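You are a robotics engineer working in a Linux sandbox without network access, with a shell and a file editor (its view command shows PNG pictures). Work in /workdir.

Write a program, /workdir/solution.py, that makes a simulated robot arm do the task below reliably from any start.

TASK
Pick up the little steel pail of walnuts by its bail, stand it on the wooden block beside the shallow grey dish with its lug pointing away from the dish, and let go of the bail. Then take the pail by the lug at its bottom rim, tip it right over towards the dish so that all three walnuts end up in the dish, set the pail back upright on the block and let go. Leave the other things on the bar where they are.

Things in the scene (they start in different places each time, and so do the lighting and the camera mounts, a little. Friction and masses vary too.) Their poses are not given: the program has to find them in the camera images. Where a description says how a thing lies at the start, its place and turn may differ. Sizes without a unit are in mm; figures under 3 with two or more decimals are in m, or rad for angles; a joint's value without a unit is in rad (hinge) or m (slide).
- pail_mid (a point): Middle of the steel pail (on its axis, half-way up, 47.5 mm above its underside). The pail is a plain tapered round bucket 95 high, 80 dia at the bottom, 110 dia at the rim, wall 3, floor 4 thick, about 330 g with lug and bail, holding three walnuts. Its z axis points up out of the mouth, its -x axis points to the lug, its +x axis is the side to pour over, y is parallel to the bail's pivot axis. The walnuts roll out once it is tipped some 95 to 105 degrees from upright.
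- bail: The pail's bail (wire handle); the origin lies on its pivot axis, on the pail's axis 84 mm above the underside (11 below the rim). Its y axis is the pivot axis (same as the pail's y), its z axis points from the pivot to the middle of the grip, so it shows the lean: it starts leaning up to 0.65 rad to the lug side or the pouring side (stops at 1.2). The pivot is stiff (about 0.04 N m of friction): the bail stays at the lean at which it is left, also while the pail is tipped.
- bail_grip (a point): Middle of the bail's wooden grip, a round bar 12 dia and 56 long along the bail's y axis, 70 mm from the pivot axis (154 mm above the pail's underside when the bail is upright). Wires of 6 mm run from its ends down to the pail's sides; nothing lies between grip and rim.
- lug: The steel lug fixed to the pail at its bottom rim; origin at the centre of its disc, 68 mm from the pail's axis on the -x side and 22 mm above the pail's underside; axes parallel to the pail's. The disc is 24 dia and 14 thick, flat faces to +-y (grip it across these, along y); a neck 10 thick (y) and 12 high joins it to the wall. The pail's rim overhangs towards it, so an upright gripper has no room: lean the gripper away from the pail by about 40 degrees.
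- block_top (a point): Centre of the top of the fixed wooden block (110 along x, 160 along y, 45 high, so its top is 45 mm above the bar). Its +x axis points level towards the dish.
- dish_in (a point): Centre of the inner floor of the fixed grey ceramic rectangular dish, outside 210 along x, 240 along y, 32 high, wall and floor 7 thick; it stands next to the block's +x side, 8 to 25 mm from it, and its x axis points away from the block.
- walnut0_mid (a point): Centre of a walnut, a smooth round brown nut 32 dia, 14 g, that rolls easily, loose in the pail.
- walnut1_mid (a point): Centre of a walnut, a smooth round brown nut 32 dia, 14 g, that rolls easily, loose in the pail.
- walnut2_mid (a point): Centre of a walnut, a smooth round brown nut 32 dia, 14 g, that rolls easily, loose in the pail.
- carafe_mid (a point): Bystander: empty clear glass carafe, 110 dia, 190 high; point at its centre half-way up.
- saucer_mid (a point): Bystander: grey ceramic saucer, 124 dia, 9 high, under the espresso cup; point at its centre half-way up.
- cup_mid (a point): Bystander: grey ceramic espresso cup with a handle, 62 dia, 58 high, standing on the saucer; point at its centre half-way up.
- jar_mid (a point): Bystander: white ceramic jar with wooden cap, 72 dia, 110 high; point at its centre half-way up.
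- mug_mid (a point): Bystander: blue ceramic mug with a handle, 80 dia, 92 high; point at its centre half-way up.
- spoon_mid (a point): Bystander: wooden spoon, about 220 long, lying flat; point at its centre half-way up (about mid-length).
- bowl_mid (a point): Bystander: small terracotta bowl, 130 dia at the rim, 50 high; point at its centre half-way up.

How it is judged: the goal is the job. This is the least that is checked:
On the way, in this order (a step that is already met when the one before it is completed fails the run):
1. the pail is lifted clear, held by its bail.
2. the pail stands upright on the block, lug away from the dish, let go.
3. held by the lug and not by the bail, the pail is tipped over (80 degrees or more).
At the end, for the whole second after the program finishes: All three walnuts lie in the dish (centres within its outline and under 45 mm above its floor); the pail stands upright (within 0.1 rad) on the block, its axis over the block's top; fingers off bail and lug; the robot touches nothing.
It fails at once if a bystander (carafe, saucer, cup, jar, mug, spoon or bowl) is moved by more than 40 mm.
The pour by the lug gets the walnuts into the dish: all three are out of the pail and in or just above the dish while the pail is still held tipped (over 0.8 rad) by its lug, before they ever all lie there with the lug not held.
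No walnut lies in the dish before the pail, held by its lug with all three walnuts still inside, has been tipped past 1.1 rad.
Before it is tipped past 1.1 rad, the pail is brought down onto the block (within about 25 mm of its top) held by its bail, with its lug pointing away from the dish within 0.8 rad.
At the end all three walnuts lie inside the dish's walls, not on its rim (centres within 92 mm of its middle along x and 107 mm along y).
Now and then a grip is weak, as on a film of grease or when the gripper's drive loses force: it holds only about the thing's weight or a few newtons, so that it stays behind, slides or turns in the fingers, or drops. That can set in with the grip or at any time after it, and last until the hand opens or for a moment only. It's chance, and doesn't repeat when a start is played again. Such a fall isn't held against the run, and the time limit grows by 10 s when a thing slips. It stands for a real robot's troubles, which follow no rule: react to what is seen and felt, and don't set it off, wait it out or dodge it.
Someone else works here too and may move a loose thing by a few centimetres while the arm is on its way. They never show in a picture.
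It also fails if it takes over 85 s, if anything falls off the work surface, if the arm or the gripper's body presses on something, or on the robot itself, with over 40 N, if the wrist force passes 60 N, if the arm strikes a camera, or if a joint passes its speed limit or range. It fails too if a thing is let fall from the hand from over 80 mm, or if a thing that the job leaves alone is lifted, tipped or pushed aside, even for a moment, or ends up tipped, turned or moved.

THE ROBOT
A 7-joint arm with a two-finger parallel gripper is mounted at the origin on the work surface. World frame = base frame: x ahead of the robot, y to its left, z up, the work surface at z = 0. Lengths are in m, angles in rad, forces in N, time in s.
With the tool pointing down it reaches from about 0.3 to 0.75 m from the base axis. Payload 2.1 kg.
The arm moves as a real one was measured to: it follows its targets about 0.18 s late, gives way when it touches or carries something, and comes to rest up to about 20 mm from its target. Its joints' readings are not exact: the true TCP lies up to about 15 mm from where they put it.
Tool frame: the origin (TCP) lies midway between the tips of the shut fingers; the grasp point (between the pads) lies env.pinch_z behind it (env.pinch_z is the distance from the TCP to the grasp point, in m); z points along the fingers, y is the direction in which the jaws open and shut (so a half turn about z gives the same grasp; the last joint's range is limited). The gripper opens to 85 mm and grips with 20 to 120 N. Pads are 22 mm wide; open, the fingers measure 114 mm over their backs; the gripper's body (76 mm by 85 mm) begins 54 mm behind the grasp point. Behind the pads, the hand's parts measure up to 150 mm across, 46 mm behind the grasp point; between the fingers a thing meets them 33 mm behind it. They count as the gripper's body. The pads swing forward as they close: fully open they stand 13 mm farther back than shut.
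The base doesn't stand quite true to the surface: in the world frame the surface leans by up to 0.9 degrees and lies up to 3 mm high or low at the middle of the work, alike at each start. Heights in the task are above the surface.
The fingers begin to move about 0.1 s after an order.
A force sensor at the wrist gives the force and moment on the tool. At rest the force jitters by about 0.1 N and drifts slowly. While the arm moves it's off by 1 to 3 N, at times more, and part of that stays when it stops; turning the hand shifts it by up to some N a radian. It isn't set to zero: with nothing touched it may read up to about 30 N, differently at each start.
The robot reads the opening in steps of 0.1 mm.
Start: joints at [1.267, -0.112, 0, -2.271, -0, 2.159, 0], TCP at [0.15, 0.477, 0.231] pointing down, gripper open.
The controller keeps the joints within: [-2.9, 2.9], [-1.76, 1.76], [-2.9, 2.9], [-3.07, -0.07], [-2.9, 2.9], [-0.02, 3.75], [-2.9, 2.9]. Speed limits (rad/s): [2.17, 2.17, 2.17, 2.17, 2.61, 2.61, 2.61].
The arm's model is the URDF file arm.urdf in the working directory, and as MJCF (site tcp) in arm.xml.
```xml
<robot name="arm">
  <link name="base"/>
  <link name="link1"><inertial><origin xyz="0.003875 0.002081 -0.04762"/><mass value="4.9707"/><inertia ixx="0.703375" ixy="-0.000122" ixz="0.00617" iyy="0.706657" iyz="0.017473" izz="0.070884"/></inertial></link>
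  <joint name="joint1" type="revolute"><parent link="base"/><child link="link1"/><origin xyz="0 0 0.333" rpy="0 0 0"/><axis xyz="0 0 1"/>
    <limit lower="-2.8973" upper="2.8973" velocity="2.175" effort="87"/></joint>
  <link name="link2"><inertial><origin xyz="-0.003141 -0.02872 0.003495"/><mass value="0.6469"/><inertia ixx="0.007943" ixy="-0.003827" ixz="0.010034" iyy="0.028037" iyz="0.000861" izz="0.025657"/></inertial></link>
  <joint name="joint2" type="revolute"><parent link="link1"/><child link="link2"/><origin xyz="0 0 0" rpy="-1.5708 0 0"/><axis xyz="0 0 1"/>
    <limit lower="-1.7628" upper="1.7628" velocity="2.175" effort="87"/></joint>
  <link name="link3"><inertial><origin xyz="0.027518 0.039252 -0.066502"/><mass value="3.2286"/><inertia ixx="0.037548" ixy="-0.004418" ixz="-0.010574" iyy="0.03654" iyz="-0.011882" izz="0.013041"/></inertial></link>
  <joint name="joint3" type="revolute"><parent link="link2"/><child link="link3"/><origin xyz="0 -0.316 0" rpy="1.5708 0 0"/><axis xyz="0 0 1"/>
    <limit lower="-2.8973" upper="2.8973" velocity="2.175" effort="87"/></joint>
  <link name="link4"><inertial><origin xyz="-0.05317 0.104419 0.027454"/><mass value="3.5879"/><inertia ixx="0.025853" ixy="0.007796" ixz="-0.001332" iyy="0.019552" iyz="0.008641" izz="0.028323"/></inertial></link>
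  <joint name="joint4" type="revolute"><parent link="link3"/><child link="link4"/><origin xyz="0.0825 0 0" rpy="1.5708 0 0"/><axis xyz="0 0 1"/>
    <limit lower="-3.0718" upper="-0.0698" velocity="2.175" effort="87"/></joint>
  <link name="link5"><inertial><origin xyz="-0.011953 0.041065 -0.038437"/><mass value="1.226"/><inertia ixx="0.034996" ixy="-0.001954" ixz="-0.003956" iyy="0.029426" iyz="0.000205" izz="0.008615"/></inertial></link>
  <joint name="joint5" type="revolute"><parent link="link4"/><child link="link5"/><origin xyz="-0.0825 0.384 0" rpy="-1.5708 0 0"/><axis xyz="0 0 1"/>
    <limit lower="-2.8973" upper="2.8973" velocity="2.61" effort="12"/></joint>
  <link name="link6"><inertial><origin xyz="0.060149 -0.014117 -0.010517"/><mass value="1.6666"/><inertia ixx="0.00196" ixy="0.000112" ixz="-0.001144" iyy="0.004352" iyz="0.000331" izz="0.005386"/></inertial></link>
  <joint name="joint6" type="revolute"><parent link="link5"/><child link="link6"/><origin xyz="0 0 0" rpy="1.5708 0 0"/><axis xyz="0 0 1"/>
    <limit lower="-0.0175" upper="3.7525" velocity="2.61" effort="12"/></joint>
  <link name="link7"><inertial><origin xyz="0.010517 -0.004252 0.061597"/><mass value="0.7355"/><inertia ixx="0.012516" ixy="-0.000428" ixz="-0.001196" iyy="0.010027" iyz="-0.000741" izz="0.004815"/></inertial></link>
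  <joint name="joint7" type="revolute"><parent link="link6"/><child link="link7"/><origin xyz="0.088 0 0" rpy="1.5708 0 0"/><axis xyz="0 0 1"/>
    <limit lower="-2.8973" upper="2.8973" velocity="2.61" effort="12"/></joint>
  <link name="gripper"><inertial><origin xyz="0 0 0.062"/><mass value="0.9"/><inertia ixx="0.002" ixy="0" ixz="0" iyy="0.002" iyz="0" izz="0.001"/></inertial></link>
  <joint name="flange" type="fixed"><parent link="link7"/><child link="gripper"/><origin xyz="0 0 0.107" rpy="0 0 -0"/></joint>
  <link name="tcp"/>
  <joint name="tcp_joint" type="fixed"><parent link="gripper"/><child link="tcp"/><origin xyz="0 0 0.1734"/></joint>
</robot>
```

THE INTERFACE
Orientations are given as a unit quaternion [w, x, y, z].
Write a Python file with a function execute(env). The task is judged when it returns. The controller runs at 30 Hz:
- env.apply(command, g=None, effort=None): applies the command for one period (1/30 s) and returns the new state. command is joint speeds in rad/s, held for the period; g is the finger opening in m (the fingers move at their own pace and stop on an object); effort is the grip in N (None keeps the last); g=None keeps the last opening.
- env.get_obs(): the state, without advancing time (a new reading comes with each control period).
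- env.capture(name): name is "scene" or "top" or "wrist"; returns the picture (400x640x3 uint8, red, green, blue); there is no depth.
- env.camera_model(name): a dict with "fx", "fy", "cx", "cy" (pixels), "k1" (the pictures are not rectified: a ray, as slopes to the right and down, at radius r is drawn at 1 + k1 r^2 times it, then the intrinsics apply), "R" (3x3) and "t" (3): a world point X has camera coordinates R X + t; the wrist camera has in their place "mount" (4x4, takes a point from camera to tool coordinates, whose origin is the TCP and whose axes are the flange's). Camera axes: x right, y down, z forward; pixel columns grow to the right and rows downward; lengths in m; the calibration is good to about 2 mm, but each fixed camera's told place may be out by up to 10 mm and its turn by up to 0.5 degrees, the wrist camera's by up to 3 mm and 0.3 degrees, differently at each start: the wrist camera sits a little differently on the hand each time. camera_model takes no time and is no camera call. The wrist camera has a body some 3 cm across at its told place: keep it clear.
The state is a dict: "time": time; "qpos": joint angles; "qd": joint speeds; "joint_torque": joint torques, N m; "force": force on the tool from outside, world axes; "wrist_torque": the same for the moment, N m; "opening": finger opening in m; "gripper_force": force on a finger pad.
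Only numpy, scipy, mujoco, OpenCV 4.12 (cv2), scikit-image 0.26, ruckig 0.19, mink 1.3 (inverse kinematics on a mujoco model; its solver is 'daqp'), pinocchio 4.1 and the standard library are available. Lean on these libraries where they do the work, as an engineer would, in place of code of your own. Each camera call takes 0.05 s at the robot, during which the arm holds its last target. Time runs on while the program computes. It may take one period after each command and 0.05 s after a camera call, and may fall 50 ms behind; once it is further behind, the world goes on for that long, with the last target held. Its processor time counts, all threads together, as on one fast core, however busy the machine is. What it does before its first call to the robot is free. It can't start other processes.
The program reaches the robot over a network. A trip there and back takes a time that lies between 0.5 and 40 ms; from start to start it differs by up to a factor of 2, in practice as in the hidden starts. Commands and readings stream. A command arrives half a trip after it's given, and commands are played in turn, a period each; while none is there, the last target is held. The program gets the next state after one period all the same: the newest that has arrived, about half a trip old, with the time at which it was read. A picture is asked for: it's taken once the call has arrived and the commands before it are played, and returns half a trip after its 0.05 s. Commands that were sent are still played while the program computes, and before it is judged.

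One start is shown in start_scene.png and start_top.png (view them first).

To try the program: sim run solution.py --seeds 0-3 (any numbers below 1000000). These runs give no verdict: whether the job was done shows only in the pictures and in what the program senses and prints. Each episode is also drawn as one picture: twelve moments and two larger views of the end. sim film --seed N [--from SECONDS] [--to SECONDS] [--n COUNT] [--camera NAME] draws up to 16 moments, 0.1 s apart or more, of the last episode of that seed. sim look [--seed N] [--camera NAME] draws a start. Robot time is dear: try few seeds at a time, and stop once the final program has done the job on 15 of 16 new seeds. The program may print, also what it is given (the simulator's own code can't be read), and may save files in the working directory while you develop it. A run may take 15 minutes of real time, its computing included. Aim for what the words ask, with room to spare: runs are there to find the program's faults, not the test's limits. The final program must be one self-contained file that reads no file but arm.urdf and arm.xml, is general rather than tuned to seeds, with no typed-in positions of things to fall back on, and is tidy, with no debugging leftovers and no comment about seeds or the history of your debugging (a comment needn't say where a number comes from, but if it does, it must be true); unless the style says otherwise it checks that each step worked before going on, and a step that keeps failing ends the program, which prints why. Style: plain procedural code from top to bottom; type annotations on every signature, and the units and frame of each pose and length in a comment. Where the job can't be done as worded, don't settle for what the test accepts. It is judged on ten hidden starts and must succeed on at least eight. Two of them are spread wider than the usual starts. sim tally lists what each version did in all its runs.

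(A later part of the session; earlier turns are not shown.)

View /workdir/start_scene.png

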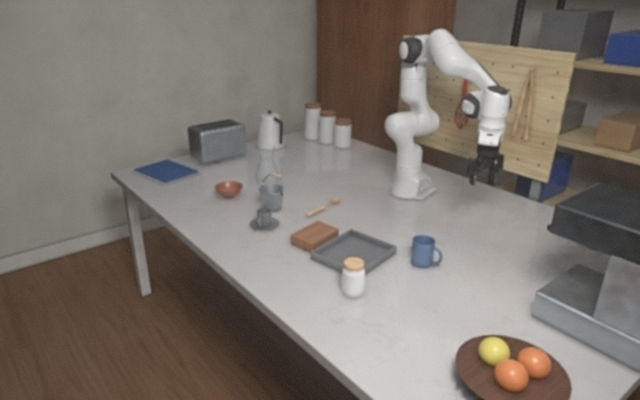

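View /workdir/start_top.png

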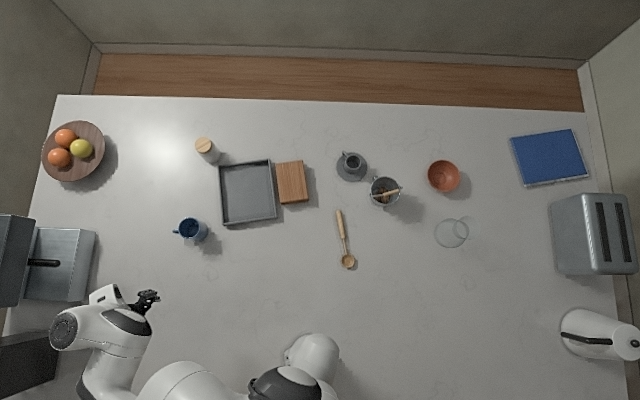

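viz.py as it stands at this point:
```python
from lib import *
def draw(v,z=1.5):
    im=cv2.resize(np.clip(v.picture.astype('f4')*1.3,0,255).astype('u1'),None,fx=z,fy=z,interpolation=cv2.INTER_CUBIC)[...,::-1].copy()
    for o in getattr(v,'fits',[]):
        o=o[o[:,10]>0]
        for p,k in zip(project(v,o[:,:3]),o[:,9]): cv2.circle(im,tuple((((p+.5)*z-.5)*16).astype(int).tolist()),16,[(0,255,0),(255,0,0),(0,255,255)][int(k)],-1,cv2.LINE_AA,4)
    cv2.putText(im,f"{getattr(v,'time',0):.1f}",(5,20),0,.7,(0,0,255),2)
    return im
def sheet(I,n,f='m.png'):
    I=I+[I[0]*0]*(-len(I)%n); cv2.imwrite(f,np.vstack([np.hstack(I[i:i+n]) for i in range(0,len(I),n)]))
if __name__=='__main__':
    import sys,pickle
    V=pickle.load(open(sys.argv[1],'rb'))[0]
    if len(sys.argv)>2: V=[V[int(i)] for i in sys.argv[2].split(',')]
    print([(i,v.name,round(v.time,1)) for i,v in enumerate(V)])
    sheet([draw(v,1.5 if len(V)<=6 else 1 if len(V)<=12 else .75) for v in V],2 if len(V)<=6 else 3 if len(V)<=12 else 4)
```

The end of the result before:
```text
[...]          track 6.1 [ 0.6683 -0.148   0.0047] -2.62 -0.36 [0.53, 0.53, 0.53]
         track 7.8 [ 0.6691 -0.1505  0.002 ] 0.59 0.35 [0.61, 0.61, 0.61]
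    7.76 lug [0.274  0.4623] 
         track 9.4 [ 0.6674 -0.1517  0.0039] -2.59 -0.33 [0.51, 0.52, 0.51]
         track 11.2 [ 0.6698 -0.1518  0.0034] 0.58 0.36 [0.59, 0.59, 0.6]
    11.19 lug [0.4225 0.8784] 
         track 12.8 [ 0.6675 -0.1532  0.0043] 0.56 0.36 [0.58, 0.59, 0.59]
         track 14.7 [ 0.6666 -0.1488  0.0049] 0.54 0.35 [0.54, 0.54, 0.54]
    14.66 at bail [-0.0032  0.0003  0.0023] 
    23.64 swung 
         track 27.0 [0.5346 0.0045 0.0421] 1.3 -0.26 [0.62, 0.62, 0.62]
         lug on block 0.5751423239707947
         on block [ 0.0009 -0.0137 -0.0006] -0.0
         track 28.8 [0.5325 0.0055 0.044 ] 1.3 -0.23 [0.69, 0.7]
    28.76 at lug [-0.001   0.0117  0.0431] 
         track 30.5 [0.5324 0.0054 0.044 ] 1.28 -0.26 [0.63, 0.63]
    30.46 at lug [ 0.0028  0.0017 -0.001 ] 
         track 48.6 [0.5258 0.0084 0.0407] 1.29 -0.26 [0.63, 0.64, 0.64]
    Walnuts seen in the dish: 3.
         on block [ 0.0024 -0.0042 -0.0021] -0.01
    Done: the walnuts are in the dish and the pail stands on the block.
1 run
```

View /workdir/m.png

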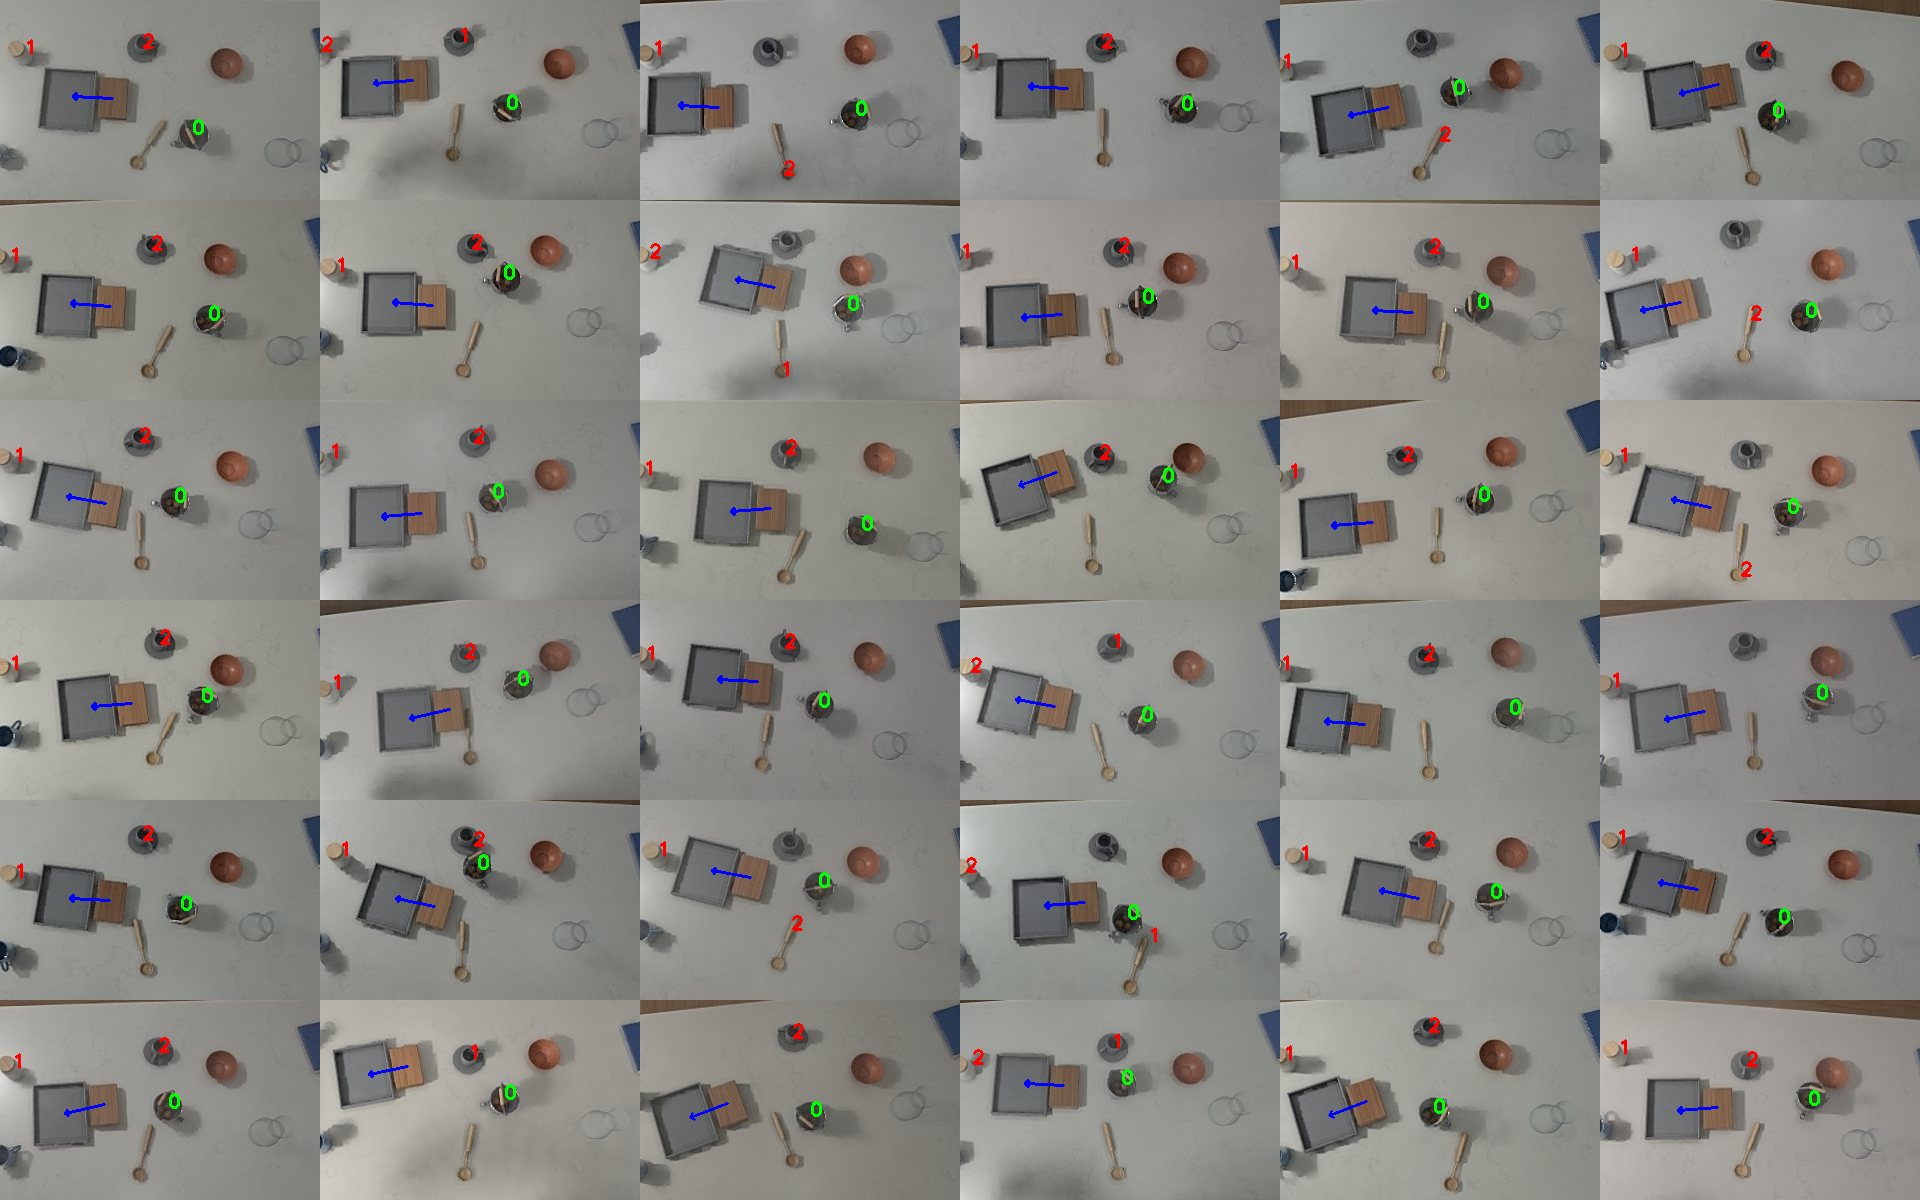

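```bash
cd /workdir; python - <<'E'
from viz import *
import pickle
V,L=pickle.load(open('data/r_522.pkl','rb'))
sheet([draw(v,.75) for v in V[6:]],4)
for o,_,_ in L[::6]:
    if 11<o['time']<22.5 or 27<o['time']<43: print(round(o['time'],1),o['force'].round(1),round(o['opening']*1e3,1),round(o['gripper_force']),end=' ; ')
E
```

View /workdir/m.png

```text
11.1 [ 4.   3.8 -4.4] 43.5 0 ; 11.3 [ 4.1  4.  -4.5] 14.2 0 ; 11.5 [ 3.9  4.1 -3.9] 8.8 117 ; 11.7 [ 4.   4.  -3.9] 8.8 117 ; 11.9 [ 4.3  3.9 -9.9] 8.8 117 ; 12.1 [ 4.3  4.1 -8.1] 8.8 117 ; 12.3 [ 4.5  4.7 -8.3] 8.8 117 ; 12.5 [ 4.2  4.8 -8.5] 8.8 117 ; 12.7 [ 3.9  3.8 -8.4] 8.8 117 ; 12.9 [ 4.1  4.  -8.7] 8.8 117 ; 13.4 [ 4.1  4.2 -8.5] 8.8 117 ; 13.6 [ 3.6  2.6 -8.6] 8.8 117 ; 13.8 [ 3.5  3.1 -9. ] 8.8 117 ; 14.0 [  2.9   1.5 -10.3] 8.8 117 ; 14.2 [ 4.6  4.8 -7.6] 8.8 117 ; 14.4 [ 2.8  5.4 -7.7] 8.8 117 ; 14.6 [ 2.2  3.4 -8.7] 8.8 117 ; 14.8 [ 3.2  3.5 -9.3] 8.8 117 ; 15.0 [ 3.8  5.5 -8.4] 8.8 117 ; 15.2 [ 2.5  3.8 -9.1] 8.8 117 ; 15.4 [ 2.5  3.6 -7.9] 8.8 117 ; 15.6 [ 2.1  4.6 -9. ] 8.8 117 ; 15.8 [ 2.4  6.1 -8.8] 8.8 117 ; 16.0 [ 2.2  4.4 -8.9] 8.8 117 ; 16.2 [ 3.2  5.1 -9.2] 8.8 117 ; 16.4 [ 2.8  5.3 -8.7] 8.8 117 ; 16.6 [ 3.7  4.1 -8.3] 8.8 117 ; 16.8 [ 3.7  3.8 -9.3] 8.8 117 ; 17.0 [ 3.9  3.8 -8.9] 8.8 117 ; 17.5 [ 3.9  4.2 -8.6] 8.8 117 ; 17.7 [ 4.   4.1 -8.1] 8.8 117 ; 17.9 [ 2.9  3.8 -9.3] 8.8 117 ; 18.1 [ 3.4  4.2 -8.8] 8.8 117 ; 18.3 [ 3.9  4.4 -8.6] 8.8 117 ; 18.5 [ 3.9  4.1 -8.5] 8.8 117 ; 18.7 [ 3.8  4.  -8.8] 8.8 117 ; 18.9 [ 3.8  4.2 -8.7] 8.8 117 ; 19.1 [ 3.3  3.9 -4. ] 8.8 118 ; 19.3 [ 2.8  3.9 -4.2] 8.8 117 ; 19.5 [ 2.6  4.  -4.3] 8.8 117 ; 19.7 [ 4.1  4.5 -4.1] 29.5 0 ; 19.9 [ 3.7  4.2 -4.5] 45.0 0 ; 20.1 [ 3.7  4.1 -4.6] 45.0 0 ; 20.3 [ 4.7  4.  -5.1] 45.0 0 ; 20.5 [ 4.1  3.6 -5. ] 45.0 0 ; 20.7 [ 3.3  2.9 -4.4] 45.0 0 ; 20.9 [ 3.7  4.4 -3.3] 45.0 0 ; 21.1 [ 4.3  3.3 -3.7] 45.0 0 ; 21.3 [ 3.5  4.4 -3.1] 45.0 0 ; 21.5 [ 3.2  3.3 -4.3] 45.0 0 ; 21.7 [ 4.4  3.5 -4.7] 45.0 0 ; 21.9 [ 5.4  1.4 -3.1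] 45.0 0 ; 22.1 [ 4.2  1.8 -3.4] 45.0 0 ; 22.3 [ 3.9  1.9 -6.2] 45.0 0 ; 22.5 [ 4.2  2.2 -5.2] 45.0 0 ; 27.2 [ 3.8  3.2 -5.7] 13.2 46 ; 27.4 [ 4.6  1.9 -6.4] 13.2 46 ; 27.6 [ 3.9  2.3 -7.1] 13.2 45 ; 27.8 [ 4.3  3.  -9.2] 12.0 119 ; 28.0 [ 4.4  2.5 -9.5] 12.0 119 ; 28.4 [ 4.2  2.5 -9. ] 12.0 119 ; 28.6 [ 4.   2.3 -9.7] 12.0 119 ; 28.8 [ 3.5  1.9 -9.2] 12.0 119 ; 29.0 [ 5.7  0.9 -9. ] 12.0 119 ; 29.2 [ 5.1  0.8 -8.2] 12.0 119 ; 29.4 [ 4.3  2.2 -9.2] 12.0 119 ; 29.6 [ 4.3  1.7 -7.8] 12.0 119 ; 29.8 [ 5.7  1.3 -8.8] 12.0 119 ; 30.0 [ 3.9  1.8 -8.1] 12.0 119 ; 30.2 [ 4.1  1.1 -6.3] 12.0 119 ; 30.4 [ 2.2  1.2 -3.2] 12.0 120 ; 30.6 [ 3.2  1.5 -2. ] 12.0 120 ; 30.8 [ 2.2  1.  -1.4] 12.0 120 ; 31.3 [ 2.8  0.6 -2.6] 12.0 120 ; 31.5 [ 2.6  0.7 -3.2] 12.0 120 ; 31.7 [ 2.9  0.9 -4.2] 12.0 120 ; 31.9 [ 4.2  0.7 -5.7] 12.0 119 ; 32.1 [ 3.1  0.9 -6.6] 12.0 119 ; 32.3 [ 3.8  0.8 -7.2] 12.0 119 ; 32.5 [ 4.   1.3 -7.4] 12.0 119 ; 32.7 [ 4.3  1.2 -7.4] 12.0 119 ; 32.9 [ 4.2  1.3 -7.4] 12.0 119 ; 33.1 [ 4.1  1.3 -7.6] 11.9 123 ; 33.3 [ 4.   1.2 -7.4] 11.7 126 ; 33.5 [ 3.7  1.3 -7.4] 11.7 126 ; 33.7 [ 4.3  1.1 -6.7] 11.7 126 ; 33.9 [ 4.   1.5 -6.8] 11.7 126 ; 34.1 [ 4.   1.6 -6.8] 11.7 126 ; 34.3 [ 3.8  1.6 -6.1] 11.7 126 ; 34.5 [ 3.7  1.1 -6.8] 11.7 126 ; 34.7 [ 4.   1.1 -6.7] 11.7 126 ; 34.9 [ 3.9  1.1 -6.8] 11.7 126 ; 35.3 [ 4.   1.1 -6.6] 11.7 126 ; 35.5 [ 3.6  1.2 -7.1] 11.7 126 ; 35.7 [ 4.4  1.6 -7.3] 11.7 126 ; 35.9 [ 4.7  1.9 -6.2] 11.7 126 ; 36.1 [ 5.6  2.4 -5.2] 11.7 126 ; 36.3 [ 3.9  1.6 -5.5] 11.7 126 ; 36.5 [ 4.7  1.1 -6.7] 11.7 126 ; 36.7 [ 4.7  1.6 -3.1] 11.7 126 ; 36.9 [ 5.8  1.8 -3.5] 11.7 126 ; 37.1 [ 5.1  1.8 -4.7] 11.7 126 ; 37.3 [ 3.7  1.4 -5.1] 11.7 126 ; 37.5 [ 3.8  0.9 -6. ] 11.7 126 ; 37.7 [ 3.9  1.4 -7.5] 11.7 126 ; 38.1 [ 4.1  1.5 -7.7] 11.7 126 ; 38.3 [ 3.8  0.8 -7.4] 11.7 126 ; 38.5 [ 4.   2.2 -7.8] 11.7 126 ; 38.7 [ 5.3  1.8 -3.8] 11.7 127 ; 38.9 [ 4.2  1.5 -3.7] 11.7 127 ; 39.1 [ 3.5  2.1 -8.7] 11.7 126 ; 39.3 [ 4.6  2.  -8.1] 11.7 126 ; 39.5 [ 5.1  2.6 -9.3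] 11.7 126 ; 39.7 [ 4.9  2.1 -8.8] 11.7 126 ; 39.9 [ 3.9  2.5 -9.2] 11.7 126 ; 40.4 [ 4.4  2.5 -8.6] 11.7 126 ; 40.5 [ 4.8  2.5 -8.6] 11.7 126 ; 40.8 [ 4.2  2.8 -8.5] 11.7 126 ; 41.0 [ 4.4  2.8 -8.2] 11.7 126 ; 41.1 [ 4.3  2.7 -8.3] 11.7 126 ; 41.4 [ 4.2  2.4 -7.9] 11.7 126 ; 41.5 [ 4.4  1.7 -6.2] 11.7 127 ; 41.8 [ 3.5  2.1 -4.5] 11.7 127 ; 42.2 [ 3.7  2.  -4.5] 11.7 127 ; 42.4 [ 4.5  2.4 -4.9] 37.5 0 ; 42.6 [ 4.3  2.6 -4.8] 45.0 0 ; 42.8 [ 4.3  2.3 -5.1] 45.0 0 ; 43.0 [ 3.9  3.3 -4.6] 45.0 0 ;
```

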